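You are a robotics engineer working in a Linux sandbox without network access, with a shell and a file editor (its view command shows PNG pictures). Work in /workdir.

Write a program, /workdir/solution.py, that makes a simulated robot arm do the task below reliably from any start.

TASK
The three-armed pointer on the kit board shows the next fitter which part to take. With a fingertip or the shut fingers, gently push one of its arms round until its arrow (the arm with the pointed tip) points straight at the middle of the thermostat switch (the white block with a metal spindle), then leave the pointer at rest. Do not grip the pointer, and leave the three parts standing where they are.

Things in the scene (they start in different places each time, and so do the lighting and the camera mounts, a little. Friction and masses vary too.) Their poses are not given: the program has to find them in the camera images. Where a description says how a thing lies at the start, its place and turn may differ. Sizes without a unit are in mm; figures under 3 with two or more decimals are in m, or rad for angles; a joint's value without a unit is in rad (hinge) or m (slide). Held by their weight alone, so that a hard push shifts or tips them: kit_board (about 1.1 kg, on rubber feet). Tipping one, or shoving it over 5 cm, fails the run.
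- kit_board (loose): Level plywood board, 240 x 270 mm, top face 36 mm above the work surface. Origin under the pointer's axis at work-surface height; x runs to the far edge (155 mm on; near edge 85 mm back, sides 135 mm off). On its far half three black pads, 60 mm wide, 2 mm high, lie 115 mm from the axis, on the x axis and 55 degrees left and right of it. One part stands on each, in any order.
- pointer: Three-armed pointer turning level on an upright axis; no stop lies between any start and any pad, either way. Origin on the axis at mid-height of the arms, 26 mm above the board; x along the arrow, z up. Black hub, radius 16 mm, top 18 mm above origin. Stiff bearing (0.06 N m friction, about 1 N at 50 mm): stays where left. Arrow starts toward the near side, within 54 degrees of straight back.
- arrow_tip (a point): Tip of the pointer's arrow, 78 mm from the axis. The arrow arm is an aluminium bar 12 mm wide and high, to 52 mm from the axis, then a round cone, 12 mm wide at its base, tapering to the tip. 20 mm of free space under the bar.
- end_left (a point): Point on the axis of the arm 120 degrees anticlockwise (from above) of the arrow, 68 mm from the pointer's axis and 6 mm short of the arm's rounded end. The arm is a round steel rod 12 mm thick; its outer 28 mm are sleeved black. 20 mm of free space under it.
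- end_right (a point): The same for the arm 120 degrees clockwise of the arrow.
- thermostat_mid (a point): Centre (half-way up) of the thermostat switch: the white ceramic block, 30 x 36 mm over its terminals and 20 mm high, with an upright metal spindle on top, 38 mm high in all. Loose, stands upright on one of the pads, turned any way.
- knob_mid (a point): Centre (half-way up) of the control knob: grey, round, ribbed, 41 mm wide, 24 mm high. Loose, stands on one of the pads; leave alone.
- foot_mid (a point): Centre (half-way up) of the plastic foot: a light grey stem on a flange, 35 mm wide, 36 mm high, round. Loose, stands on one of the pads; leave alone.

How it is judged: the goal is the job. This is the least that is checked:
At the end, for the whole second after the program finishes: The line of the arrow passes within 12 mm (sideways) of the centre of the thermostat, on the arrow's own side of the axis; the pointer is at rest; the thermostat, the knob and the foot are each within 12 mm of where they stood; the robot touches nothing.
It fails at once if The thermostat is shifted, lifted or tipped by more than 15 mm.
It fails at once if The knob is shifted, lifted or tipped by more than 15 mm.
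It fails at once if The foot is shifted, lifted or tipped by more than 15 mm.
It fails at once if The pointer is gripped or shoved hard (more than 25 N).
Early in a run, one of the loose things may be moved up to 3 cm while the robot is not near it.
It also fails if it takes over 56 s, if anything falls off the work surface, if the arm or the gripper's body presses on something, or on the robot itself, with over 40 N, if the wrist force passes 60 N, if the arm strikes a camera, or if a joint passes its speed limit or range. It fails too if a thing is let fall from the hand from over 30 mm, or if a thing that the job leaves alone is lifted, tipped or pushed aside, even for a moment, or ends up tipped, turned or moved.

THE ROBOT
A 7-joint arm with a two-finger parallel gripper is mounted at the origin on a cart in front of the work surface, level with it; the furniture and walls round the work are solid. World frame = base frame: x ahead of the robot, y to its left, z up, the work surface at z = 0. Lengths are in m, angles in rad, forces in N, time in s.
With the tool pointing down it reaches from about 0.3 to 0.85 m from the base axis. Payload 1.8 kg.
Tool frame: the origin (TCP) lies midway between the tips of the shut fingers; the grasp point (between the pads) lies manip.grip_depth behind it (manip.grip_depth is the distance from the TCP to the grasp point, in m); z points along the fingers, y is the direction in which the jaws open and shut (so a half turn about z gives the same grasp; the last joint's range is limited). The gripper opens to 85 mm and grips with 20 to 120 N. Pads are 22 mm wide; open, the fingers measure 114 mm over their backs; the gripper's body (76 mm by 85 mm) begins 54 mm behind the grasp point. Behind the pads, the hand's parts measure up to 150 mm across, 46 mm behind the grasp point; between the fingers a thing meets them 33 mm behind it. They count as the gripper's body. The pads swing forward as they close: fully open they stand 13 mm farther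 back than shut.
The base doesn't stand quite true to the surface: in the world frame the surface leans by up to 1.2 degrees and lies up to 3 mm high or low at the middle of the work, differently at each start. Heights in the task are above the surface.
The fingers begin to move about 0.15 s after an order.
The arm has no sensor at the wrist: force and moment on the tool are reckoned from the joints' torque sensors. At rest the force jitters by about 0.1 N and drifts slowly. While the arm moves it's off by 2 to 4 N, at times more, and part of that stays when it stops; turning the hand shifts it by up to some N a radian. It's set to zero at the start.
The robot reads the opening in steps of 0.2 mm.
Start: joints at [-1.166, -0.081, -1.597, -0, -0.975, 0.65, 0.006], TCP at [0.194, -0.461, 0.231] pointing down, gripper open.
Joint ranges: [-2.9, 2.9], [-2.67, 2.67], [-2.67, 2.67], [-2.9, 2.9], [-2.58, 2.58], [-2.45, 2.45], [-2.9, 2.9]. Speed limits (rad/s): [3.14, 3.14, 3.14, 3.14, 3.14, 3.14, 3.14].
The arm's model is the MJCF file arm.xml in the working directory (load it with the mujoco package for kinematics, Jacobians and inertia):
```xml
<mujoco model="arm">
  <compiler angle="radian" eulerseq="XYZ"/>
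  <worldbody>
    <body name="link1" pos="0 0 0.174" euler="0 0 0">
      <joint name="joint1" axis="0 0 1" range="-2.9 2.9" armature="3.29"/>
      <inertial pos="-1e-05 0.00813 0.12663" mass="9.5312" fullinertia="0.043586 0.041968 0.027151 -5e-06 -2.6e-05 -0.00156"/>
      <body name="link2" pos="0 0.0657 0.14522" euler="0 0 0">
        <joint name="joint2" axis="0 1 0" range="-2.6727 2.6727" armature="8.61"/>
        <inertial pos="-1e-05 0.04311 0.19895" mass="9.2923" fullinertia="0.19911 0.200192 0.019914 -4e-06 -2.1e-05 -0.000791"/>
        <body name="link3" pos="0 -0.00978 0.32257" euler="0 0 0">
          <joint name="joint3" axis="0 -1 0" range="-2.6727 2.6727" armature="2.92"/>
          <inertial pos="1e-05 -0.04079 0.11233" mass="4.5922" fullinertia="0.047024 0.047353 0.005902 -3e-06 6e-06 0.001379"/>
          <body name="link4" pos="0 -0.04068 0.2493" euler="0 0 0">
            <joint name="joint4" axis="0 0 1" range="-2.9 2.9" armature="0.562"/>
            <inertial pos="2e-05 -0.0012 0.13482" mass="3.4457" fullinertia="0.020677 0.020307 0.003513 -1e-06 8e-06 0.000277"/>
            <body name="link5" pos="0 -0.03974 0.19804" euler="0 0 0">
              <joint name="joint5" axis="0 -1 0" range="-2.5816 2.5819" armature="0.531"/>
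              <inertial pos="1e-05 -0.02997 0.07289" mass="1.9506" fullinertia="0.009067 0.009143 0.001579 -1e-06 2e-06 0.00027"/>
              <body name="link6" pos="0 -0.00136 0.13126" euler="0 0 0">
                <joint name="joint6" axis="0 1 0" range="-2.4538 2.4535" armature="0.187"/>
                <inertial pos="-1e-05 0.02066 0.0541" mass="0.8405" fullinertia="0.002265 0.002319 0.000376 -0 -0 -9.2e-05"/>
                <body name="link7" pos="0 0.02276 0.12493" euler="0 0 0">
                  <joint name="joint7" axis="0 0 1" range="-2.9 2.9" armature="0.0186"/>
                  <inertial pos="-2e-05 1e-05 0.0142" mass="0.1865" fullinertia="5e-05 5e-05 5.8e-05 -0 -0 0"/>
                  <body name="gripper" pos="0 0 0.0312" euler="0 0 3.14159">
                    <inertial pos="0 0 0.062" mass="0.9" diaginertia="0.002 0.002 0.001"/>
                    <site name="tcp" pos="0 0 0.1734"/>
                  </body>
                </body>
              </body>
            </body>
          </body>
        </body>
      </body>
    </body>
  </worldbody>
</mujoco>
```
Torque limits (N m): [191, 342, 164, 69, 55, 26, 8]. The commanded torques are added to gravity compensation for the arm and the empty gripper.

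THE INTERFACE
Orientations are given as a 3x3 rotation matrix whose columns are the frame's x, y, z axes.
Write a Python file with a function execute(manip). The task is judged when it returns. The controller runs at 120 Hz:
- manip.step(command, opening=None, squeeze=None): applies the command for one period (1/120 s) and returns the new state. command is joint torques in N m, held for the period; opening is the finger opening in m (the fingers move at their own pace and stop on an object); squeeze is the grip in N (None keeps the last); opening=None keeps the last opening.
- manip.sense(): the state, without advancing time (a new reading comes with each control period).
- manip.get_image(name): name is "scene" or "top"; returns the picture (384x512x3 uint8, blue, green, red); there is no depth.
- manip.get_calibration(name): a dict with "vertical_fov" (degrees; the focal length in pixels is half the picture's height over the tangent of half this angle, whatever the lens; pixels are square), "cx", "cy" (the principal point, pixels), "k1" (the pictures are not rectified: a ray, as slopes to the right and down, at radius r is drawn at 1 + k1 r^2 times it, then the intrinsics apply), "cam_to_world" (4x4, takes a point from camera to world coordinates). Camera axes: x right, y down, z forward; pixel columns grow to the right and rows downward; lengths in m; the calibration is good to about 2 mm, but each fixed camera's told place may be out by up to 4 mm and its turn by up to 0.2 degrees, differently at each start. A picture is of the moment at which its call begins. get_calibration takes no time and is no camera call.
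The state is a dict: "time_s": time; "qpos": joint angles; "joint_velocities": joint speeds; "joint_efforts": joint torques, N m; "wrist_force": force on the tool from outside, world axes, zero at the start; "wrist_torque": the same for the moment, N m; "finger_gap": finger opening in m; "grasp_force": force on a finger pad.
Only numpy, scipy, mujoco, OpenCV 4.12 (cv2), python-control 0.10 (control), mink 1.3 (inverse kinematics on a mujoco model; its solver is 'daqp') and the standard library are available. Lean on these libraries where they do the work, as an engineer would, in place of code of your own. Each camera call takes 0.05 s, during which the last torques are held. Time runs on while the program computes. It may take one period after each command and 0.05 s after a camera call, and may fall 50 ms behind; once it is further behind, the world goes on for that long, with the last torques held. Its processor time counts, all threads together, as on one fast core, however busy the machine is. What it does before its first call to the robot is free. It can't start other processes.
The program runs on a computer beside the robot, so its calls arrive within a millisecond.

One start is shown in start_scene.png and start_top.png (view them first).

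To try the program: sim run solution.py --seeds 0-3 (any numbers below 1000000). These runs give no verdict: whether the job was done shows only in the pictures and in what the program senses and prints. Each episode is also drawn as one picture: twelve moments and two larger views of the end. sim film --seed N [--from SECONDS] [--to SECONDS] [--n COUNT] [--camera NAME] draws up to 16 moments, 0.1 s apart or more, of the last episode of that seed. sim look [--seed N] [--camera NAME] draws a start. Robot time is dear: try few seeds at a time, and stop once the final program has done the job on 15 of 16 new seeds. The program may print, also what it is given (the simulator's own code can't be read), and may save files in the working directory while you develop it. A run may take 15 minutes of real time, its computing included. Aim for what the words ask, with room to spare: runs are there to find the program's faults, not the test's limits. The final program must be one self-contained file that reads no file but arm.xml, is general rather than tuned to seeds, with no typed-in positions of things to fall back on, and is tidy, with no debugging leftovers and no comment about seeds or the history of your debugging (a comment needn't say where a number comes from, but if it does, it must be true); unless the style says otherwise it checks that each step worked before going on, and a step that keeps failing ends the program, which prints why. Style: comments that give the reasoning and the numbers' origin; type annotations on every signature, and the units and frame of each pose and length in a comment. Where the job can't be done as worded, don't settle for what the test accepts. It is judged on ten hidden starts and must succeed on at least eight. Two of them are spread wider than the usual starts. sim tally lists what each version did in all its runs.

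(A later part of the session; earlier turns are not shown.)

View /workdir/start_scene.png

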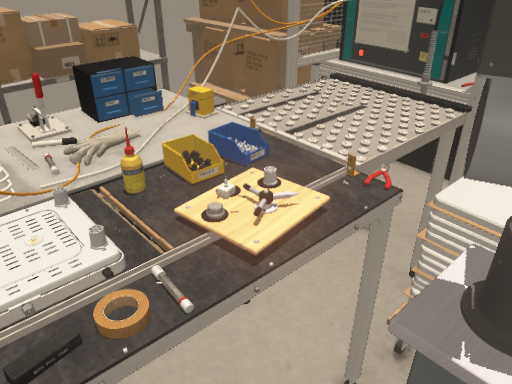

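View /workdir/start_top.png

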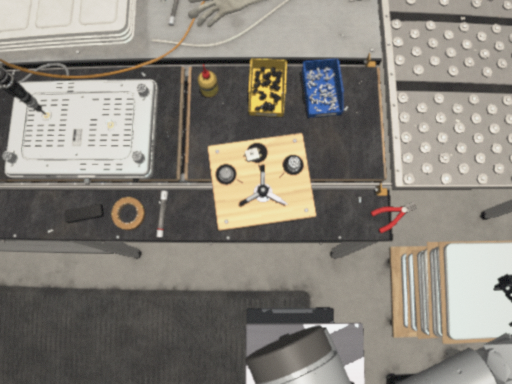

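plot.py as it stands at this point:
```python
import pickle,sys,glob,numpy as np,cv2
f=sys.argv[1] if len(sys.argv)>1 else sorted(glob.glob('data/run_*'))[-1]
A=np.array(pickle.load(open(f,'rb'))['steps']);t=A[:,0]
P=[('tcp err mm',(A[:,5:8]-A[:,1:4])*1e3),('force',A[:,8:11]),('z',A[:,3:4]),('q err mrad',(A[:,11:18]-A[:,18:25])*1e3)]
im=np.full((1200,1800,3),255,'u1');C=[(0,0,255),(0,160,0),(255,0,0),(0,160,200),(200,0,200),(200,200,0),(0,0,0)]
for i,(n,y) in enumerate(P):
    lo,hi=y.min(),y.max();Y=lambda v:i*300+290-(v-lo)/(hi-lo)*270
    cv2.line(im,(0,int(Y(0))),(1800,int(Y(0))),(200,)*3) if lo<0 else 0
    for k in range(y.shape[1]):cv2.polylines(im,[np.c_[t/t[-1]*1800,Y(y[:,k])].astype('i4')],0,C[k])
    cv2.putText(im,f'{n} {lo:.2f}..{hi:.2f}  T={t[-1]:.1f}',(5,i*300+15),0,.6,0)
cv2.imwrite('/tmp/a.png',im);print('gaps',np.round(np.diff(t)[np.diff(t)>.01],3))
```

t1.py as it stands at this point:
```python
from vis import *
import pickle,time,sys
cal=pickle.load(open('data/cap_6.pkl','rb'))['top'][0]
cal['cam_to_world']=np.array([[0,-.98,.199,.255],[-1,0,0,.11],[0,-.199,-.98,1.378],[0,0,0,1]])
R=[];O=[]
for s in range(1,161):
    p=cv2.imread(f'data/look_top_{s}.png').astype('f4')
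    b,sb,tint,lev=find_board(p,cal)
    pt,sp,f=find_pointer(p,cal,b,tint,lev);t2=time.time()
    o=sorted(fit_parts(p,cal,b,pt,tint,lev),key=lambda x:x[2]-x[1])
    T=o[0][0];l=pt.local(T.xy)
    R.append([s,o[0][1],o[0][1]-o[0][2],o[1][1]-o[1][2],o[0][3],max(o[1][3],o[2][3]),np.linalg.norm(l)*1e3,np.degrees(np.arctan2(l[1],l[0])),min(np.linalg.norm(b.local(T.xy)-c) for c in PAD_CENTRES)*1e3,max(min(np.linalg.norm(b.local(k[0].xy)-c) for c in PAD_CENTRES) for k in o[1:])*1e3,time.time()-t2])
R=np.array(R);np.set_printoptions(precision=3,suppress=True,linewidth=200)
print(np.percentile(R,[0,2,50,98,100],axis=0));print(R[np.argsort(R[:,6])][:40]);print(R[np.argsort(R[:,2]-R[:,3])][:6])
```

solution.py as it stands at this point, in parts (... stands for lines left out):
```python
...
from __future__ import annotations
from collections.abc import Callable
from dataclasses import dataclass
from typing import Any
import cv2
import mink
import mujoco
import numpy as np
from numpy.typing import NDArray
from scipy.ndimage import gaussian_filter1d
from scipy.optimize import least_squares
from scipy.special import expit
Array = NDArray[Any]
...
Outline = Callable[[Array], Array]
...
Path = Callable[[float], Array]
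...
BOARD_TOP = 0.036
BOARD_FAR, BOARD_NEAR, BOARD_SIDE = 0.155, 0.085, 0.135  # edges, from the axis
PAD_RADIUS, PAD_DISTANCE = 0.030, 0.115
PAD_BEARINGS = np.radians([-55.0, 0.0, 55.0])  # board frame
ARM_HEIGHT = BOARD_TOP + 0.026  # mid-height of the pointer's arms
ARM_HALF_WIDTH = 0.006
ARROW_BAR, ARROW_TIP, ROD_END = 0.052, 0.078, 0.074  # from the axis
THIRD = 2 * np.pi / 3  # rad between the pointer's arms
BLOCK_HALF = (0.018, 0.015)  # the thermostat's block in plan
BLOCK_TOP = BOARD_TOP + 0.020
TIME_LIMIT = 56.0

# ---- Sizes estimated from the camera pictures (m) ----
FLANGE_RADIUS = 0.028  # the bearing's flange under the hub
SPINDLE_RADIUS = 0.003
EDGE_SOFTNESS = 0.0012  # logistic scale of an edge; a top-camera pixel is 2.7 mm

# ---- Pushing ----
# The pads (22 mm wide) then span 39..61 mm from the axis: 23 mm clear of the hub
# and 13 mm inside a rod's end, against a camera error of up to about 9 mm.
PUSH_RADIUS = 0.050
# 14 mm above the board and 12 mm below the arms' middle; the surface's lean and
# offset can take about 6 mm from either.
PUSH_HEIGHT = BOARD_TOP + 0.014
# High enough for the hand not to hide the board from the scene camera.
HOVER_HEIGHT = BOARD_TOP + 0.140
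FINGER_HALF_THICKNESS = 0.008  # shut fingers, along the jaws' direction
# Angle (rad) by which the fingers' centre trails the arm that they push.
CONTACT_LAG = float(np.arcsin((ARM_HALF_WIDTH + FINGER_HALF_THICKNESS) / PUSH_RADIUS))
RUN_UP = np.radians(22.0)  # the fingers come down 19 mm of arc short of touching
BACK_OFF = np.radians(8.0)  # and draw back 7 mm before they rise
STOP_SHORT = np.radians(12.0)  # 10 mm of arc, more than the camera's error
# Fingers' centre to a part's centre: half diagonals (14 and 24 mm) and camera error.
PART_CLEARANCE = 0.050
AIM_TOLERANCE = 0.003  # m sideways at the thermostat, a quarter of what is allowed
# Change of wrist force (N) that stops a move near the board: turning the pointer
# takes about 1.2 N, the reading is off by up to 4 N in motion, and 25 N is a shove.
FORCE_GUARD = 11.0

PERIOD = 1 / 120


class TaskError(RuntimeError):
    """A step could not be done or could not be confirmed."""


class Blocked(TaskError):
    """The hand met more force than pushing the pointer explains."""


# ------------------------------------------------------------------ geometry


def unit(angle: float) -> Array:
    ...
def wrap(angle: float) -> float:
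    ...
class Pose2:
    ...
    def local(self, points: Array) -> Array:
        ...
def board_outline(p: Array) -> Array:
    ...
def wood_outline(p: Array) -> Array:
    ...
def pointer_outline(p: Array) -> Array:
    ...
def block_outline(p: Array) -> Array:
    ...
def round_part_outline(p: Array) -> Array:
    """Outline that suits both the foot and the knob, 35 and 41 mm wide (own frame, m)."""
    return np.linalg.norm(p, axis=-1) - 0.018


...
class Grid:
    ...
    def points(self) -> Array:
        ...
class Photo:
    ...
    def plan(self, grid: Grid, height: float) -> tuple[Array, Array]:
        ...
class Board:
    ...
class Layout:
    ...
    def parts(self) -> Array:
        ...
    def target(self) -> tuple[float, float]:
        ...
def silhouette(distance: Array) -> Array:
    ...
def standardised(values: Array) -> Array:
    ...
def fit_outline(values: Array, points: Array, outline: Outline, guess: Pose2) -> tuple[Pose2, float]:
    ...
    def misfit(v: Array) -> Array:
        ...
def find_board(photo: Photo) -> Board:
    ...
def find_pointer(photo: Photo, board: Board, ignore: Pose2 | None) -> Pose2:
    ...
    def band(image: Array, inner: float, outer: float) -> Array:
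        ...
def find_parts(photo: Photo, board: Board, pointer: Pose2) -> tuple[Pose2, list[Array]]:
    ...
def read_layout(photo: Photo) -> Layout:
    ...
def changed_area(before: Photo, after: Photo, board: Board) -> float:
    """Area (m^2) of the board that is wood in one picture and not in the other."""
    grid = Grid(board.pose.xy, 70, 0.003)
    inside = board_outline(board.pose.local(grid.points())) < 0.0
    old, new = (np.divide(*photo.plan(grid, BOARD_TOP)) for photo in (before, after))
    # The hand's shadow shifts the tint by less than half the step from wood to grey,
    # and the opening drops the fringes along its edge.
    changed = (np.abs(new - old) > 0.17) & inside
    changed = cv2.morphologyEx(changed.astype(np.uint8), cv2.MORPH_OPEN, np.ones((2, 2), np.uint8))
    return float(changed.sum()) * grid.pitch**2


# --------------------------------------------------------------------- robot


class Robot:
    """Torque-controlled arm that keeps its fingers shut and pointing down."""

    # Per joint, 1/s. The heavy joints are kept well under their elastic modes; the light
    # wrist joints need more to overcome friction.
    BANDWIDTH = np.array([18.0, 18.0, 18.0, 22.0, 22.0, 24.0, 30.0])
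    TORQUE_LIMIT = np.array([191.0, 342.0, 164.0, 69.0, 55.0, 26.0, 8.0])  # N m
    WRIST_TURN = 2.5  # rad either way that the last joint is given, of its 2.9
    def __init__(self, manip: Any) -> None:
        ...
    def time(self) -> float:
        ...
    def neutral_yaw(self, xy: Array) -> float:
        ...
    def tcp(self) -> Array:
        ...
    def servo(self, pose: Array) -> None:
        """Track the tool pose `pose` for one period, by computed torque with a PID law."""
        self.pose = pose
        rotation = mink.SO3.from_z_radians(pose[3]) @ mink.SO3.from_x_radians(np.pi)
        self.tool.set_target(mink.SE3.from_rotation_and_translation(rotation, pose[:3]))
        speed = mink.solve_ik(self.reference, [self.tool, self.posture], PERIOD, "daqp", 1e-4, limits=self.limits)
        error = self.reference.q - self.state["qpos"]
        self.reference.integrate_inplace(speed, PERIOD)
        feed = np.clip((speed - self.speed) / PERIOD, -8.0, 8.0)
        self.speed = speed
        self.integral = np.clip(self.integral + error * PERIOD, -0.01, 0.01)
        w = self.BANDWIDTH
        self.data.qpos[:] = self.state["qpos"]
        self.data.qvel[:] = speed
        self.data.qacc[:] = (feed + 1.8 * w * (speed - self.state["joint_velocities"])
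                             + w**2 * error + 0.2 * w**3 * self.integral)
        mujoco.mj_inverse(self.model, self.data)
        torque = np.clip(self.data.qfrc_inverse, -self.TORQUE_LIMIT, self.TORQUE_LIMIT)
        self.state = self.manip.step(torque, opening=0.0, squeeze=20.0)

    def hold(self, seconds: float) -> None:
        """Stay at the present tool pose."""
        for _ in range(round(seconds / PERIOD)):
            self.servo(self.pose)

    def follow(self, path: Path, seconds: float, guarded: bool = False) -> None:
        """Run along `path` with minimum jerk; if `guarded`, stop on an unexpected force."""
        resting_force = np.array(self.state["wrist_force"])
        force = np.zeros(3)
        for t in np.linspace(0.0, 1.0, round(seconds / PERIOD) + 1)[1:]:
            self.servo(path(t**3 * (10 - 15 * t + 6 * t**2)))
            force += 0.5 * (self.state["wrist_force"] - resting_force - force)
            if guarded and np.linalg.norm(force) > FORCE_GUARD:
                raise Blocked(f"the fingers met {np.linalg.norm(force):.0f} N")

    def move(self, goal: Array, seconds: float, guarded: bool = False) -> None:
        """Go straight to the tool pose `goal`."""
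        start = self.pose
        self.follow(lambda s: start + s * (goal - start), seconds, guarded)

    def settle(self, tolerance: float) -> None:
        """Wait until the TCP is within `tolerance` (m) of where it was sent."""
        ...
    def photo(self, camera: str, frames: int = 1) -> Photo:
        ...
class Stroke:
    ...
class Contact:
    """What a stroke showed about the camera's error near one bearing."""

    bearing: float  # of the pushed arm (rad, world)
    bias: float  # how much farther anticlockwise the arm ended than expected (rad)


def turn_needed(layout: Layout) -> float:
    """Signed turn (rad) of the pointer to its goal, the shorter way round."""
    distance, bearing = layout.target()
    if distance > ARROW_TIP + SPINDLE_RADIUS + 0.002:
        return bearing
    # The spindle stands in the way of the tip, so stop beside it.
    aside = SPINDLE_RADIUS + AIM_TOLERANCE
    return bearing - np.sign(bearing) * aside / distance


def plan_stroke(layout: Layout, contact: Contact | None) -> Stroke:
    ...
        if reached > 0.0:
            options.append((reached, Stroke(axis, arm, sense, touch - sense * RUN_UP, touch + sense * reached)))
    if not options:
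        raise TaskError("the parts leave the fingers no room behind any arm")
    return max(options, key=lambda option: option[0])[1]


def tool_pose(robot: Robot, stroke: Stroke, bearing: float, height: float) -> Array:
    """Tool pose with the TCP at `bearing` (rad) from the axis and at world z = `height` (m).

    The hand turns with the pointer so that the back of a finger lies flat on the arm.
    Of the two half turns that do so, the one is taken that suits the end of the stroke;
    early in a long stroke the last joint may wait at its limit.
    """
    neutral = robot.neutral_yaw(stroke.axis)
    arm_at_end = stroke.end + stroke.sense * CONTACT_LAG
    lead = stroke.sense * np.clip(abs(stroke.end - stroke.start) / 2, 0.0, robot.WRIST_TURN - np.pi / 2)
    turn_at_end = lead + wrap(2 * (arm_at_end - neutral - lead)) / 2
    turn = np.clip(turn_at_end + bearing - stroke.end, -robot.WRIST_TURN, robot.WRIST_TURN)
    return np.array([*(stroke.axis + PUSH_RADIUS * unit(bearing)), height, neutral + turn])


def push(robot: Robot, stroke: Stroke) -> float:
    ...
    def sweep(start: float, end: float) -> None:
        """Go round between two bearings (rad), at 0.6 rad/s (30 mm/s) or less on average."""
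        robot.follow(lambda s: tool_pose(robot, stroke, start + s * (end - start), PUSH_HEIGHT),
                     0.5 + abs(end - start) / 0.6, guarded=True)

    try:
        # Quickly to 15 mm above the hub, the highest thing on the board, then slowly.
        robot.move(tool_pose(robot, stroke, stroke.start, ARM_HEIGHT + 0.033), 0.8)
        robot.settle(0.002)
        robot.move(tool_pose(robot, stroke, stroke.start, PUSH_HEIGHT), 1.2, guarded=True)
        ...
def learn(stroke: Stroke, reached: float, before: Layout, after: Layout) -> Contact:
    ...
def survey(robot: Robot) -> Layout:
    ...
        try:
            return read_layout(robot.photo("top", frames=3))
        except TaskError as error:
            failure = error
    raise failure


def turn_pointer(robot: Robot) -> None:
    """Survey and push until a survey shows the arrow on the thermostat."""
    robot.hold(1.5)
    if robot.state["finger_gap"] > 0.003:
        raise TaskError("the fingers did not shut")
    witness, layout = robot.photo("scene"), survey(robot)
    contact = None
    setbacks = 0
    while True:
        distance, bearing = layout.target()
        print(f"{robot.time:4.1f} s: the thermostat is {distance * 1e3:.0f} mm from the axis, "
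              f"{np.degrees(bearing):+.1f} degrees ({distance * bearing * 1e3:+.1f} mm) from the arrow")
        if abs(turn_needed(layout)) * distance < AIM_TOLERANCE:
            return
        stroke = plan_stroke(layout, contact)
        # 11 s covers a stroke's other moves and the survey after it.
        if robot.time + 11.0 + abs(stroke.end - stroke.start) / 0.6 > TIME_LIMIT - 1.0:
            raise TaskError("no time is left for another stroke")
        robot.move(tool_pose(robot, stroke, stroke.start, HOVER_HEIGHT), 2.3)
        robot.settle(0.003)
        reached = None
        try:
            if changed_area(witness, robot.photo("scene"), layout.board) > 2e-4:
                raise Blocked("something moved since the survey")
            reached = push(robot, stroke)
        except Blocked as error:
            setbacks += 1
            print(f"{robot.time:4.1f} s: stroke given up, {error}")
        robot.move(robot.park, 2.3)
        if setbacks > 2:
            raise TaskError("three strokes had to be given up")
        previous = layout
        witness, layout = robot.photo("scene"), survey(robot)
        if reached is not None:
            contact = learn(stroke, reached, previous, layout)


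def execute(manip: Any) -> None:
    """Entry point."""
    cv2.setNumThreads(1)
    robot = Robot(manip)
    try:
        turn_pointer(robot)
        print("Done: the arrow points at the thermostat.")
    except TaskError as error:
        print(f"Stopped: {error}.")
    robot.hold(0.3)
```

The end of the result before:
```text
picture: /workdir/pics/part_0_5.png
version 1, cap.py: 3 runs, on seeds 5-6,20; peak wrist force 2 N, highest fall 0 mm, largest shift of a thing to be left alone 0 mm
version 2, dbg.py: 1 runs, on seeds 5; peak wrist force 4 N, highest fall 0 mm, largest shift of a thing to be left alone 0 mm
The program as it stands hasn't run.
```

```bash
cd /workdir; cat > /tmp/f.py <<'E'
import pickle,glob,numpy as np,mujoco
A=np.array(pickle.load(open(sorted(glob.glob('data/run_*'))[-1],'rb'))['steps']);q=A[:,11:18];r=A[:,18:25];dt=1/120
m=mujoco.MjModel.from_xml_path('arm.xml');d=mujoco.MjData(m)
w=np.array([18.0,18,18,22,22,24,30]);v=np.gradient(q,dt,axis=0);rv=np.diff(r,axis=0,prepend=r[:1])/dt
I=np.zeros(7);T=[];M=np.zeros((7,7))
for k in range(1,len(A)):
    e=r[k-1]-q[k-1];I=np.clip(I+e*dt,-.01,.01);d.qpos[:]=q[k-1];mujoco.mj_forward(m,d);o=np.zeros(7)
    mujoco.mj_mulM(m,d,o,1.8*w*(rv[k]-v[k-1])+w*w*e+.2*w**3*I);T.append(o)
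T=np.array(T);v=v[:-1]
for j in range(7):
    s=abs(v[:,j])>.02;s[:120]=0
    if s.sum()>20:
        X=np.c_[np.sign(v[s,j]),v[s,j],np.ones(s.sum())];c=np.linalg.lstsq(X,T[s,j])[0];print(j,c.round(2),np.std(T[s,j]-X@c).round(2))
E
python /tmp/f.py
```

```text
0 [ 8.42  4.52 -0.09] 0.73
1 [16.06  0.21 -0.05] 2.55
2 [ 9.77  4.65 -0.03] 2.01
4 [ 2.66  0.52 -0.04] 0.45
5 [0.78 1.15 0.03] 0.25
6 [ 0.37  0.17 -0.  ] 0.02
```

```bash
cd /workdir; python - <<'E'
s=open('solution.py').read()
s=s.replace('''    TORQUE_LIMIT =''','''    # N m: three quarters of the dry friction fitted to a logged run, so as never to
    # overcompensate. Joint 4 hardly moves and is given joint 5's value.
    FRICTION = np.array([6.3, 12.0, 7.3, 2.0, 2.0, 0.6, 0.28])
    TORQUE_LIMIT =''')
s=s.replace('''        torque = np.clip(self.data.qfrc_inverse, -self.TORQUE_LIMIT, self.TORQUE_LIMIT)
        self.state = self.manip.step(torque, opening=0.0, squeeze=20.0)''','''        torque = self.data.qfrc_inverse + self.FRICTION * np.tanh(speed / 0.004)
        torque = np.clip(torque, -self.TORQUE_LIMIT, self.TORQUE_LIMIT)
        self.state = self.manip.step(torque, opening=0.0, squeeze=20.0)''')
s=s.replace('''        resting_force = np.array(self.state["wrist_force"])
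        force = np.zeros(3)
''','''        force = np.array(self.state["wrist_force"], dtype=float)
        baseline = force.copy()
''').replace('''            force += 0.5 * (self.state["wrist_force"] - resting_force - force)
            if guarded and np.linalg.norm(force) > FORCE_GUARD:
                raise Blocked(f"the fingers met {np.linalg.norm(force):.0f} N")''','''            # The reading wanders by up to 10 N as the hand turns, over seconds;
            # a collision is far quicker than the baseline, which follows in 1 s.
            force += 0.5 * (self.state["wrist_force"] - force)
            baseline += PERIOD / 1.0 * (force - baseline)
            if guarded and np.linalg.norm(force - baseline) > FORCE_GUARD:
                raise Blocked(f"the fingers met {np.linalg.norm(force - baseline):.0f} N")''')
s=s.replace("FORCE_GUARD = 11.0","FORCE_GUARD = 10.0")
open('solution.py','w').write(s)
E
cat solution.py dbg_tail.py > dbg.py; sim run dbg.py --seeds 6;  python plot.py; sim run dbg.py --seeds 113; sim tally
```

View /tmp/a.png

```text
seed 6: ran (51.43 s, 0.67 s of it while the program computed)
  peaks (forces smoothed over 0.04 s; joint_speed as a share of its limit): {'wrist_N': 4.38, 'joint_speed': 0.61}
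  printed:
     2.2 s: the thermostat is 78 mm from the axis, -167.5 degrees (-229.0 mm) from the arrow
      changed mm2 0
      arm 0 sense -1.0 bias*sense deg 8.7 reach err 0.59 moved mm: board 0.1 thermo 8.2 turn 4.2
    17.1 s: the thermostat is 80 mm from the axis, -21.0 degrees (-29.2 mm) from the arrow
      changed mm2 0
      arm 0 sense -1.0 bias*sense deg 8.9 reach err 0.38 moved mm: board 0.0 thermo 0.3 turn -1.2
    27.9 s: the thermostat is 80 mm from the axis, -12.4 degrees (-17.2 mm) from the arrow
      changed mm2 0
      arm 1 sense -1.0 bias*sense deg 10.1 reach err 0.63 moved mm: board 0.0 thermo 3.1 turn 0.6
    38.7 s: the thermostat is 82 mm from the axis, -0.4 degrees (-0.6 mm) from the arrow
      changed mm2 0
      arm 1 sense 1.0 bias*sense deg 6.2 reach err -0.06 moved mm: board 0.0 thermo 0.2 turn 1.1
    49.4 s: the thermostat is 81 mm from the axis, -20.6 degrees (-29.4 mm) from the arrow
    Stopped: no time is left for another stroke.
    data/run_1799222835549046154.pkl
seed 6 drawn, picture: /workdir/pics/film_5_6.png
1 run
gaps [0.058 0.058 0.058 0.058 0.092 0.058 0.058 0.058 0.058 0.058 0.075 0.058
 0.058 0.058 0.058 0.058 0.075 0.058 0.058 0.058 0.058 0.058 0.075 0.058
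 0.058 0.058 0.058 0.058 0.083]
seed 113: ran (29.52 s, 0.34 s of it while the program computed)
  peaks (forces smoothed over 0.04 s; joint_speed as a share of its limit): {'wrist_N': 4.39, 'joint_speed': 0.59}
  printed:
     2.2 s: the thermostat is 86 mm from the axis, -155.6 degrees (-233.1 mm) from the arrow
      changed mm2 0
      arm 1 sense -1.0 bias*sense deg 9.8 reach err 0.20 moved mm: board 0.1 thermo 0.1 turn 0.9
    17.0 s: the thermostat is 86 mm from the axis, -2.0 degrees (-3.0 mm) from the arrow
      changed mm2 0
      arm 1 sense -1.0 bias*sense deg 9.7 reach err 0.21 moved mm: board 0.0 thermo 0.1 turn -2.1
    27.7 s: the thermostat is 86 mm from the axis, -0.3 degrees (-0.4 mm) from the arrow
    Done: the arrow points at the thermostat.
    data/run_1799222864447538634.pkl
seed 113 drawn, picture: /workdir/pics/film_6_113.png
1 run
version 1, cap.py: 3 runs, on seeds 5-6,20; peak wrist force 2 N, highest fall 0 mm, largest shift of a thing to be left alone 0 mm
version 2, dbg.py: 1 runs, on seeds 5; peak wrist force 4 N, highest fall 0 mm, largest shift of a thing to be left alone 0 mm
version 3, dbg.py: 2 runs, on seeds 6,113; peak wrist force 4 N, highest fall 0 mm, largest shift of a thing to be left alone 11 mm
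The program as it stands hasn't run.
```

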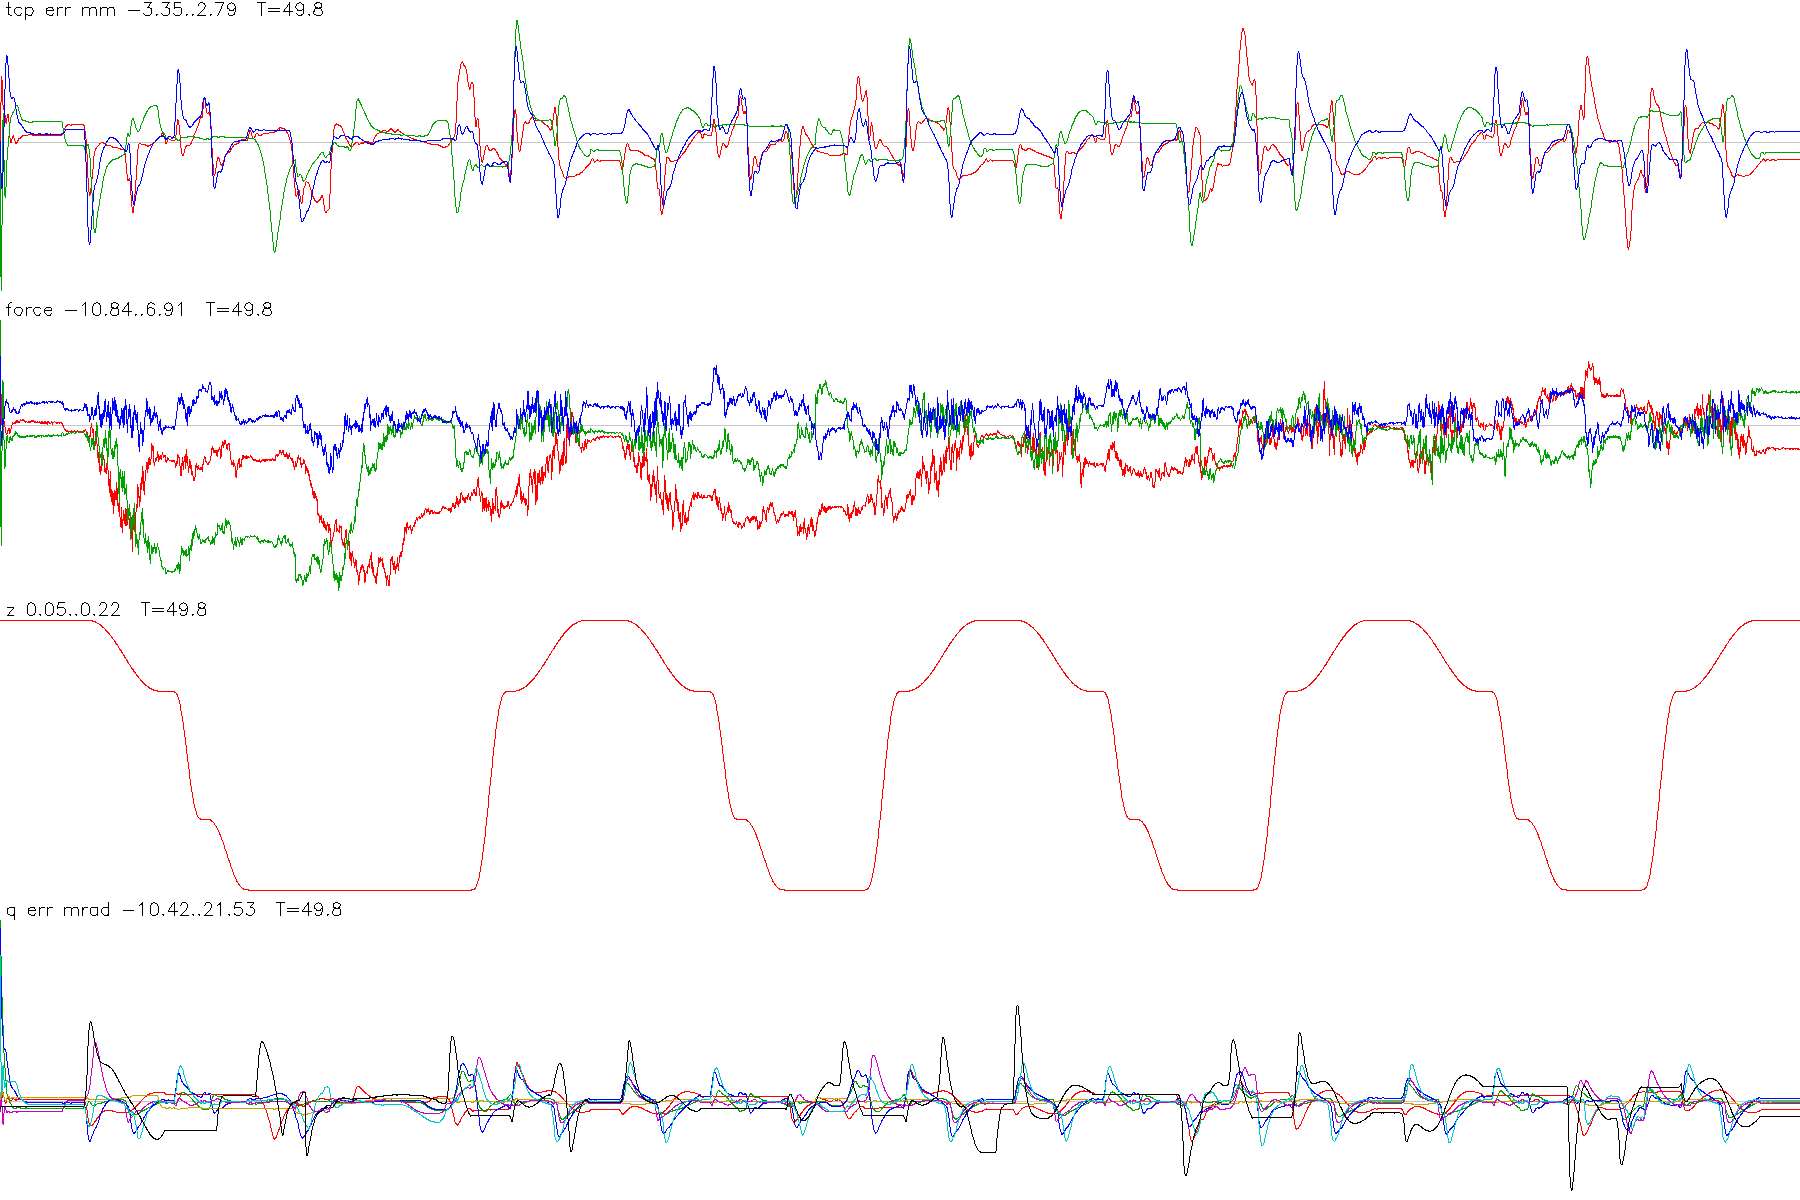

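```bash
cd /workdir; python - <<'E'
s=open('solution.py').read()
def rep(a,b):
    global s
    assert s.count(a)==1,a
    s=s.replace(a,b)
rep('''SPINDLE_RADIUS = 0.003
''','''COLLAR_RADIUS = 0.006  # the collar at the foot of the thermostat's spindle
ROUND_PART_RADIUS = 0.018  # suits both the foot and the knob, 35 and 41 mm wide
''')
rep('''Outline that suits both the foot and the knob, 35 and 41 mm wide (own frame, m)."""
    return np.linalg.norm(p, axis=-1) - 0.018''','''Outline of the foot or the knob (its own frame, m)."""
    return np.linalg.norm(p, axis=-1) - ROUND_PART_RADIUS''')
rep("FINGER_HALF_THICKNESS = 0.008  # shut fingers, along the jaws' direction","FINGER_HALF_THICKNESS = 0.0145  # shut, along the jaws' direction; measured by pushing")
rep("RUN_UP = np.radians(22.0)  # the fingers come down 19 mm","RUN_UP = np.radians(20.0)  # the fingers come down 17 mm")
rep("half diagonals (14 and 24 mm) and camera error.\nPART_CLEARANCE = 0.050","half diagonals (18 and 23 mm) and camera error.\nPART_CLEARANCE = 0.050")
rep('''# Change of wrist force (N) that stops a move near the board: turning the pointer
# takes about 1.2 N, the reading is off by up to 4 N in motion, and 25 N is a shove.
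FORCE_GUARD = 10.0
''','''# Jumps of the wrist force (N) that stop a move; 25 N counts as a shove. The reading is
# off by up to 4 N in motion, and by up to 10 N more while the hand turns.
DESCENT_GUARD, SWEEP_GUARD = 8.0, 14.0
''')
rep("seconds: float, guarded: bool = False) -> None:\n        \"\"\"Run along `path` with minimum jerk; if `guarded`, stop on an unexpected force.","seconds: float, guard: float = np.inf) -> None:\n        \"\"\"Run along `path` with minimum jerk; stop if the force jumps by `guard` (N).")
rep('''            # The reading wanders by up to 10 N as the hand turns, over seconds;
            # a collision is far quicker than the baseline, which follows in 1 s.
''','''            # Lightly smoothed, against a baseline that follows the reading's drift in 1 s.
''')
rep("if guarded and np.linalg.norm(force - baseline) > FORCE_GUARD:","if np.linalg.norm(force - baseline) > guard:")
rep("goal: Array, seconds: float, guarded: bool = False)","goal: Array, seconds: float, guard: float = np.inf)")
rep("seconds, guarded)","seconds, guard)")
rep("/ 0.6, guarded=True)","/ SWEEP_RATE, SWEEP_GUARD)")
rep("at 0.6 rad/s (30 mm/s) or less on average.","at the pushing height.")
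rep("1.2, guarded=True)","1.2, DESCENT_GUARD)")
rep("AIM_TOLERANCE =","SWEEP_RATE = 0.6  # rad/s on average, 30 mm/s at the fingers\nAIM_TOLERANCE =")
a=s.index("def turn_needed");b=s.index("def tool_pose")
s=s[:a]+'''def stand_off(distance: float) -> float:
    """How far (m) the arrow must stop beside a spindle `distance` (m) from the axis.

    Zero unless the thermostat stands so close that the arrow's tip would hit it.
    """
    beyond_tip = np.clip(distance - ARROW_TIP, 0.0, COLLAR_RADIUS)
    return float(np.sqrt(COLLAR_RADIUS**2 - beyond_tip**2))


def plan_turn(layout: Layout) -> float:
    """Signed turn (rad) to the goal: the shorter way, unless an arm would hit a part."""
    distance, bearing = layout.target()
    for full in (bearing, bearing - np.sign(bearing) * 2 * np.pi):
        turn = full - np.sign(full) * stand_off(distance) / distance
        poses = [Pose2(layout.pointer.xy, layout.pointer.yaw + a) for a in np.linspace(0.0, turn, 180)]
        gaps = pointer_outline(np.array([pose.local(layout.parts()) for pose in poses]))
        # The arms pass over the thermostat's block, but not over its spindle. The arrow
        # is kept off that by the stand-off, so only a rod (beyond 120 degrees) can hit it.
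        hits_spindle = abs(full) > THIRD and distance < ROD_END + COLLAR_RADIUS
        if not hits_spindle and gaps[:, 1:].min() > ROUND_PART_RADIUS:
            return float(turn)
    raise TaskError("a part stands within the pointer's sweep, and turning either way would knock it")


def plan_stroke(layout: Layout, contact: Contact | None) -> Stroke:
    """The stroke that gets the pointer nearest its goal with the fingers clear of the parts."""
    turn = plan_turn(layout)
    sense = float(np.sign(turn))
    axis = layout.pointer.xy
    options = []
    # The rod behind the arrow comes first: it ends farthest from the thermostat.
    for arm in (-int(sense), int(sense), 0):
        bearing = layout.pointer.yaw + arm * THIRD
        known = contact is not None and abs(wrap(bearing + turn - contact.bearing)) < 2.5 * STOP_SHORT
        advance = abs(turn) if known else abs(turn) - min(STOP_SHORT, abs(turn) / 2)
        touch = bearing - sense * CONTACT_LAG - (contact.bias if known else 0.0)
        steps = np.linspace(-RUN_UP, advance, 100)
        fingers = axis + PUSH_RADIUS * unit(touch + sense * steps).T
        clear = np.linalg.norm(fingers[:, None] - layout.parts(), axis=-1).min(axis=1) > PART_CLEARANCE
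        reach = advance if clear.all() else steps[max(np.argmin(clear) - 1, 0)]
        if reach > 0.0:
            stroke = Stroke(axis, arm, sense, touch - sense * RUN_UP, touch + sense * reach)
            options.append(((bool(clear.all()), reach), stroke))
    if not options:
        raise TaskError("the parts leave the fingers no room behind any arm")
    return max(options, key=lambda option: option[0])[1]


'''+s[b:]
a=s.index("def turn_pointer");b=s.index("def execute")
s=s[:a]+'''def largest_shift(before: Layout, after: Layout) -> float:
    """Farthest (m) that any of the three parts has moved between two surveys."""
    distances = np.linalg.norm(after.parts()[:, None] - before.parts(), axis=-1)
    return float(distances.min(axis=1).max())


def turn_pointer(robot: Robot) -> float:
    """Survey and push until the arrow is on the thermostat; returns its sideways miss (m)."""
    robot.hold(1.5)
    if robot.state["finger_gap"] > 0.003:
        raise TaskError("the fingers did not shut")
    witness, layout = robot.photo("scene"), survey(robot)
    contact = None
    setbacks = 0
    while True:
        distance, bearing = layout.target()
        print(f"{robot.time:4.1f} s: the thermostat is {distance * 1e3:.1f} mm from the axis "
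              f"and {np.degrees(bearing):+.1f} degrees from the arrow")
        if abs(bearing) * distance < stand_off(distance) + AIM_TOLERANCE:
            return abs(bearing) * distance
        stroke = plan_stroke(layout, contact)
        # 11 s covers a stroke's other moves and the survey after it.
        if robot.time + 11.0 + abs(stroke.end - stroke.start) / SWEEP_RATE > TIME_LIMIT - 1.0:
            raise TaskError("no time is left for another stroke")
        robot.move(tool_pose(robot, stroke, stroke.start, HOVER_HEIGHT), 2.3)
        robot.settle(0.003)
        reached = None
        try:
            # The arm now hides the board from above, so the scene camera checks that
            # nothing was moved meanwhile; 200 mm^2 is a part shifted by about 3 mm.
            if changed_area(witness, robot.photo("scene"), layout.board) > 2e-4:
                raise Blocked("something moved since the survey")
            reached = push(robot, stroke)
        except Blocked as error:
            setbacks += 1
            print(f"{robot.time:4.1f} s: stroke given up, {error}")
        robot.move(robot.park, 2.3)
        if setbacks == 3:
            raise TaskError("three strokes had to be given up")
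        previous = layout
        witness, layout = robot.photo("scene"), survey(robot)
        if (shift := largest_shift(previous, layout)) > 0.002:
            print(f"{robot.time:4.1f} s: a part has moved by {shift * 1e3:.0f} mm since the last survey")
        if reached is not None:
            contact = learn(stroke, reached, previous, layout)


'''+s[b:]
rep('''        turn_pointer(robot)
        print("Done: the arrow points at the thermostat.")''','''        miss = turn_pointer(robot)
        print(f"Done: the arrow's line passes {miss * 1e3:.1f} mm from the thermostat's centre.")''')
rep('"""The hand met more force than pushing the pointer explains."""','"""A stroke met something unexpected; it may be tried again after a new survey."""')
open('solution.py','w').write(s)
E
cat >> dbg_tail.py <<'E'
_tp=turn_pointer
def turn_pointer(robot):
    _L['photos'].append((0,'top',robot.manip.get_image('top'),robot.manip.get_calibration('top')));return _tp(robot)
E
cat > t3.py <<'E'
from solution import *
import pickle
cal=pickle.load(open('data/cap_6.pkl','rb'))['top'][0]
cal['cam_to_world']=np.array([[0,-.98,.199,.255],[-1,0,0,.11],[0,-.199,-.98,1.378],[0,0,0,1]])
for s in range(1,161):
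    L=read_layout(Photo(cv2.imread(f'data/look_top_{s}.png').astype('f4'),cal));d,b=L.target()
    inner=block_outline(L.thermostat.local(L.pointer.xy+0.0725*unit(np.linspace(0,6.3,700)).T)).min()
    pad=min(np.linalg.norm(L.board.pose.local(L.thermostat.xy)-.115*unit(a)) for a in PAD_BEARINGS)
    try: st=plan_stroke(L,None);m=f'arm {st.arm} len {np.degrees(st.end-st.start):.0f}'
    except TaskError as e:m='REFUSE'
    if (inner<0 and abs(b)>2.05) or d<84 or st.arm!=-st.sense:print(s,'r %.1f b %.0f overlap %.1f pad %.0f'%(d*1e3,np.degrees(b),-inner*1e3,pad*1e3),m)
E
python t3.py
```

```text
1 r 88.2 b 88 overlap 2.8 pad 120 arm -1 len 96
2 r 102.7 b 159 overlap -6.4 pad 13 arm -1 len 167
3 r 109.2 b -154 overlap -11.6 pad 25 arm 1 len -162
4 r 144.6 b 94 overlap -57.1 pad 44 arm -1 len 102
5 r 132.1 b 154 overlap -25.7 pad 59 arm -1 len 162
6 r 78.8 b -167 overlap 12.0 pad 48 REFUSE
7 r 126.5 b -140 overlap -35.0 pad 9 arm 1 len -148
8 r 90.0 b 75 overlap 2.1 pad 74 arm -1 len 83
9 r 112.9 b 115 overlap -12.4 pad 24 arm -1 len 123
10 r 107.6 b -148 overlap -11.3 pad 15 arm 1 len -156
11 r 128.0 b 177 overlap -24.5 pad 52 arm -1 len 185
12 r 121.8 b 81 overlap -30.9 pad 8 arm -1 len 89
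13 r 83.8 b 35 overlap 7.4 pad 101 arm -1 len 42
14 r 127.2 b 114 overlap -29.9 pad 33 arm -1 len 122
15 r 106.5 b 164 overlap -7.7 pad 25 arm -1 len 172
16 r 132.1 b -178 overlap -42.7 pad 46 arm 1 len -186
17 r 118.3 b -136 overlap -17.2 pad 3 arm 1 len -144
18 r 121.1 b -157 overlap -18.2 pad 30 arm 1 len -165
19 r 99.7 b 146 overlap -5.9 pad 32 arm -1 len 154
20 r 127.4 b -139 overlap -34.7 pad 28 arm 1 len -147
21 r 109.6 b -110 overlap -15.3 pad 37 arm 1 len -118
22 r 96.8 b -149 overlap -1.2 pad 35 arm 1 len -157
23 r 78.4 b -158 overlap 9.2 pad 43 REFUSE
24 r 134.6 b 166 overlap -44.9 pad 52 arm -1 len 174
25 r 126.0 b 165 overlap -35.5 pad 34 arm -1 len 173
26 r 99.8 b -76 overlap -8.5 pad 60 arm 1 len -84
27 r 94.6 b 98 overlap -7.1 pad 94 arm -1 len 106
28 r 114.4 b -144 overlap -13.2 pad 12 arm 1 len -152
29 r 91.9 b -53 overlap 0.8 pad 42 arm 1 len -61
30 r 122.1 b 108 overlap -22.4 pad 22 arm -1 len 116
31 r 123.8 b -91 overlap -26.0 pad 38 arm 1 len -99
32 r 97.8 b -142 overlap -2.7 pad 17 arm 1 len -150
33 r 103.5 b -66 overlap -5.5 pad 113 arm 1 len -74
34 r 140.6 b -162 overlap -43.9 pad 56 arm 1 len -170
35 r 112.0 b 121 overlap -16.4 pad 8 arm -1 len 129
36 r 80.9 b -82 overlap 10.6 pad 75 arm 1 len -86
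37 r 91.1 b 174 overlap 2.8 pad 37 arm 0 len 182
38 r 85.7 b 83 overlap 6.2 pad 93 arm -1 len 91
39 r 121.0 b 147 overlap -29.6 pad 38 arm -1 len 155
40 r 115.6 b 144 overlap -20.0 pad 13 arm -1 len 152
41 r 94.5 b -172 overlap -0.6 pad 39 arm 1 len -180
42 r 94.3 b 175 overlap -0.5 pad 20 arm -1 len 183
43 r 80.1 b 75 overlap 7.4 pad 34 arm -1 len 79
44 r 154.6 b 176 overlap -53.9 pad 53 arm -1 len 184
45 r 101.3 b 43 overlap -4.0 pad 78 arm -1 len 51
46 r 132.9 b 165 overlap -29.1 pad 17 arm -1 len 173
47 r 100.0 b 93 overlap -3.2 pad 23 arm -1 len 101
48 r 100.0 b 83 overlap -6.2 pad 38 arm -1 len 91
49 r 128.5 b 172 overlap -23.1 pad 50 arm -1 len 180
50 r 94.3 b -42 overlap -1.8 pad 58 arm 1 len -50
51 r 80.8 b -178 overlap 10.4 pad 36 arm 0 len -182
52 r 87.6 b 152 overlap 3.0 pad 41 arm -1 len 160
53 r 111.4 b 114 overlap -14.3 pad 22 arm -1 len 122
54 r 78.5 b 81 overlap 10.6 pad 36 arm -1 len 85
55 r 82.4 b -80 overlap 9.5 pad 83 arm 1 len -85
56 r 108.2 b -145 overlap -17.4 pad 8 arm 1 len -153
57 r 84.4 b 78 overlap 6.2 pad 121 arm -1 len 86
58 r 112.4 b 146 overlap -21.9 pad 15 arm -1 len 154
59 r 112.0 b 144 overlap -13.8 pad 5 arm -1 len 152
60 r 135.1 b -131 overlap -28.0 pad 33 arm 1 len -139
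61 r 98.1 b -166 overlap -4.4 pad 35 arm 1 len -174
62 r 108.0 b 138 overlap -16.7 pad 12 arm -1 len 146
63 r 115.6 b -117 overlap -15.2 pad 35 arm 1 len -125
64 r 122.5 b -154 overlap -21.2 pad 19 arm 1 len -162
65 r 99.3 b -75 overlap -10.3 pad 90 arm 1 len -83
66 r 99.8 b -167 overlap -2.8 pad 29 arm 1 len -175
67 r 78.5 b -164 overlap 9.4 pad 37 REFUSE
68 r 119.3 b 169 overlap -31.2 pad 9 arm -1 len 177
69 r 120.7 b -157 overlap -17.9 pad 15 arm 1 len -165
70 r 126.7 b -98 overlap -22.1 pad 22 arm 1 len -106
71 r 111.6 b 125 overlap -13.9 pad 19 arm -1 len 133
72 r 74.1 b 164 overlap 13.9 pad 46 REFUSE
73 r 106.0 b -75 overlap -13.8 pad 61 arm 1 len -83
74 r 102.2 b 165 overlap -6.5 pad 14 arm -1 len 173
75 r 123.1 b 159 overlap -22.1 pad 33 arm -1 len 167
76 r 83.3 b 55 overlap 8.7 pad 61 arm -1 len 61
77 r 132.0 b 177 overlap -35.5 pad 42 arm -1 len 185
78 r 115.7 b 155 overlap -17.4 pad 24 arm -1 len 163
79 r 103.3 b 39 overlap -6.6 pad 92 arm -1 len 47
80 r 106.3 b -137 overlap -14.0 pad 12 arm 1 len -145
81 r 90.5 b -54 overlap 3.7 pad 73 arm 1 len -62
82 r 109.4 b -125 overlap -12.0 pad 30 arm 1 len -133
83 r 125.9 b -172 overlap -34.9 pad 12 arm 1 len -180
84 r 84.2 b -40 overlap 8.2 pad 80 arm 1 len -48
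85 r 117.8 b -115 overlap -20.5 pad 33 arm 1 len -123
86 r 89.4 b 76 overlap 2.2 pad 47 arm -1 len 84
87 r 118.3 b 168 overlap -17.4 pad 32 arm -1 len 176
88 r 104.4 b -172 overlap -8.9 pad 13 arm 1 len -180
89 r 82.6 b -82 overlap 7.9 pad 44 arm 1 len -87
90 r 110.8 b -131 overlap -13.6 pad 7 arm 1 len -139
91 r 117.0 b -179 overlap -28.9 pad 15 arm 1 len -187
92 r 140.4 b -90 overlap -45.2 pad 44 arm 1 len -98
93 r 106.7 b -104 overlap -9.6 pad 24 arm 1 len -112
94 r 102.5 b -178 overlap -11.7 pad 39 arm 1 len -186
95 r 95.1 b -169 overlap -3.4 pad 33 arm 1 len -177
96 r 88.6 b 178 overlap 0.7 pad 38 arm 0 len 186
97 r 103.8 b 158 overlap -10.2 pad 16 arm -1 len 166
98 r 117.2 b -135 overlap -23.2 pad 7 arm 1 len -143
99 r 116.8 b -170 overlap -22.7 pad 7 arm 1 len -178
100 r 120.0 b -175 overlap -17.3 pad 11 arm 1 len -183
101 r 106.2 b -96 overlap -9.3 pad 26 arm 1 len -104
102 r 116.8 b -177 overlap -15.1 pad 25 arm 1 len -185
103 r 102.9 b 92 overlap -12.0 pad 25 arm -1 len 100
104 r 104.0 b -161 overlap -6.6 pad 17 arm 1 len -169
105 r 130.5 b -127 overlap -32.3 pad 15 arm 1 len -135
106 r 128.1 b -151 overlap -26.4 pad 41 arm 1 len -159
107 r 137.5 b 155 overlap -45.8 pad 32 arm -1 len 163
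108 r 108.8 b 108 overlap -9.4 pad 10 arm -1 len 116
109 r 93.3 b 154 overlap -0.1 pad 29 arm -1 len 162
110 r 116.9 b 165 overlap -21.2 pad 15 arm -1 len 173
111 r 137.0 b -143 overlap -29.2 pad 25 arm 1 len -151
112 r 124.2 b 150 overlap -31.3 pad 46 arm -1 len 158
113 r 86.0 b -156 overlap 6.5 pad 30 arm 1 len -164
114 r 98.4 b 142 overlap -1.8 pad 24 arm -1 len 150
115 r 87.7 b -152 overlap 3.5 pad 33 arm 1 len -160
116 r 131.0 b -156 overlap -28.9 pad 42 arm 1 len -164
117 r 95.1 b 91 overlap -7.4 pad 97 arm -1 len 99
118 r 144.4 b -158 overlap -37.9 pad 57 arm 1 len -166
119 r 125.2 b 165 overlap -31.3 pad 14 arm -1 len 173
120 r 112.9 b -138 overlap -21.6 pad 8 arm 1 len -146
121 r 97.2 b -60 overlap -1.6 pad 69 arm 1 len -68
122 r 104.5 b -40 overlap -12.1 pad 79 arm 1 len -48
123 r 93.9 b 66 overlap -0.3 pad 51 arm -1 len 74
124 r 95.6 b -145 overlap -1.9 pad 20 arm 1 len -153
125 r 114.4 b -82 overlap -15.1 pad 20 arm 1 len -90
126 r 126.8 b -179 overlap -34.1 pad 54 arm 1 len -187
127 r 144.6 b 160 overlap -36.0 pad 66 arm -1 len 168
128 r 93.0 b -173 overlap 0.8 pad 31 arm 1 len -181
129 r 108.0 b 150 overlap -10.2 pad 17 arm -1 len 158
130 r 114.4 b -143 overlap -15.9 pad 39 arm 1 len -151
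131 r 83.4 b 166 overlap 8.1 pad 32 arm 0 len 172
132 r 112.2 b 149 overlap -20.3 pad 35 arm -1 len 157
133 r 125.3 b -133 overlap -36.7 pad 14 arm 1 len -141
134 r 119.0 b 144 overlap -17.6 pad 22 arm -1 len 152
135 r 128.5 b -153 overlap -23.4 pad 35 arm 1 len -161
136 r 79.7 b 179 overlap 8.0 pad 44 REFUSE
137 r 134.7 b -108 overlap -33.8 pad 24 arm 1 len -116
138 r 127.8 b 169 overlap -27.2 pad 49 arm -1 len 177
139 r 90.5 b -24 overlap 3.6 pad 100 arm 1 len -32
140 r 88.6 b 146 overlap 5.0 pad 40 arm -1 len 154
141 r 135.3 b -101 overlap -41.4 pad 38 arm 1 len -109
142 r 86.8 b -177 overlap 5.8 pad 34 arm 0 len -185
143 r 104.8 b -106 overlap -9.7 pad 21 arm 1 len -114
144 r 111.1 b -85 overlap -11.4 pad 6 arm 1 len -93
145 r 106.2 b -138 overlap -12.5 pad 18 arm 1 len -146
146 r 82.5 b -74 overlap 5.1 pad 107 arm 1 len -79
147 r 118.7 b -166 overlap -27.3 pad 8 arm 1 len -174
148 r 85.0 b -151 overlap 7.7 pad 53 arm 1 len -159
149 r 114.6 b 100 overlap -24.3 pad 30 arm -1 len 108
150 r 146.3 b -149 overlap -40.9 pad 47 arm 1 len -157
151 r 107.7 b -147 overlap -19.0 pad 38 arm 1 len -155
152 r 96.0 b -168 overlap -3.1 pad 24 arm 1 len -176
153 r 84.5 b -40 overlap 6.0 pad 74 arm 1 len -48
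154 r 105.0 b -82 overlap -7.5 pad 105 arm 1 len -90
155 r 107.4 b -138 overlap -15.3 pad 11 arm 1 len -146
156 r 110.3 b -162 overlap -18.9 pad 19 arm 1 len -170
157 r 105.2 b 110 overlap -7.1 pad 31 arm -1 len 118
158 r 91.8 b 70 overlap -1.3 pad 54 arm -1 len 78
159 r 127.8 b 114 overlap -32.5 pad 40 arm -1 len 122
160 r 108.2 b 171 overlap -13.0 pad 34 arm -1 len 179
```

```bash
cd /workdir; cat solution.py dbg_tail.py > dbg.py; for s in 131 51 54; do sim run dbg.py --seeds $s; sim tally | tail -2|head -1; done
```

```text
seed 131: ran (40.71 s, 0.52 s of it while the program computed)
  peaks (forces smoothed over 0.04 s; joint_speed as a share of its limit): {'wrist_N': 4.61, 'joint_speed': 0.46}
  printed:
     2.2 s: the thermostat is 83.5 mm from the axis and +165.7 degrees from the arrow
      changed mm2 0
      arm 0 sense 1.0 bias*sense deg -1.2 reach err -0.26 moved mm: board 0.1 thermo 0.1 turn -0.2
    17.3 s: the thermostat is 82.7 mm from the axis and +15.0 degrees from the arrow
      changed mm2 0
      arm -1 sense 1.0 bias*sense deg 1.2 reach err -0.68 moved mm: board 0.0 thermo 0.2 turn -0.2
    28.1 s: the thermostat is 83.1 mm from the axis and +8.4 degrees from the arrow
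      changed mm2 0
      arm -1 sense 1.0 bias*sense deg 0.7 reach err -0.35 moved mm: board 0.0 thermo 0.1 turn 0.6
    38.8 s: the thermostat is 83.2 mm from the axis and +3.0 degrees from the arrow
    Done: the arrow's line passes 4.3 mm from the thermostat's centre.
    data/run_1799222985426762825.pkl
seed 131 drawn, picture: /workdir/pics/film_7_131.png
1 run
version 4, dbg.py: 1 runs, on seeds 131; peak wrist force 5 N, highest fall 0 mm, largest shift of a thing to be left alone 0 mm
seed 51: ran (3.93 s, 0.08 s of it while the program computed)
  peaks (forces smoothed over 0.04 s; joint_speed as a share of its limit): {'wrist_N': 4.62, 'joint_speed': 0.23}
  printed:
     2.2 s: the thermostat is 79.3 mm from the axis and -177.9 degrees from the arrow
    Stopped: a part stands within the pointer's sweep, and turning either way would knock it.
    data/run_1799222995461328652.pkl
seed 51 drawn, picture: /workdir/pics/film_8_51.png
1 run
version 4, dbg.py: 2 runs, on seeds 51,131; peak wrist force 5 N, highest fall 0 mm, largest shift of a thing to be left alone 0 mm
seed 54: ran (28.7 s, 0.48 s of it while the program computed)
  peaks (forces smoothed over 0.04 s; joint_speed as a share of its limit): {'wrist_N': 4.62, 'joint_speed': 0.58}
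  printed:
     2.2 s: the thermostat is 78.8 mm from the axis and +81.0 degrees from the arrow
      changed mm2 0
      arm -1 sense 1.0 bias*sense deg 3.1 reach err -0.16 moved mm: board 0.0 thermo 0.3 turn -1.1
    14.7 s: the thermostat is 78.9 mm from the axis and +13.1 degrees from the arrow
      changed mm2 0
    Stopped: the thermostat cannot be told from the other parts (match 0.89).
    data/run_1799223025816986114.pkl
seed 54 drawn, picture: /workdir/pics/film_9_54.png
1 run
version 4, dbg.py: 3 runs, on seeds 51,54,131; peak wrist force 5 N, highest fall 0 mm, largest shift of a thing to be left alone 1 mm
```

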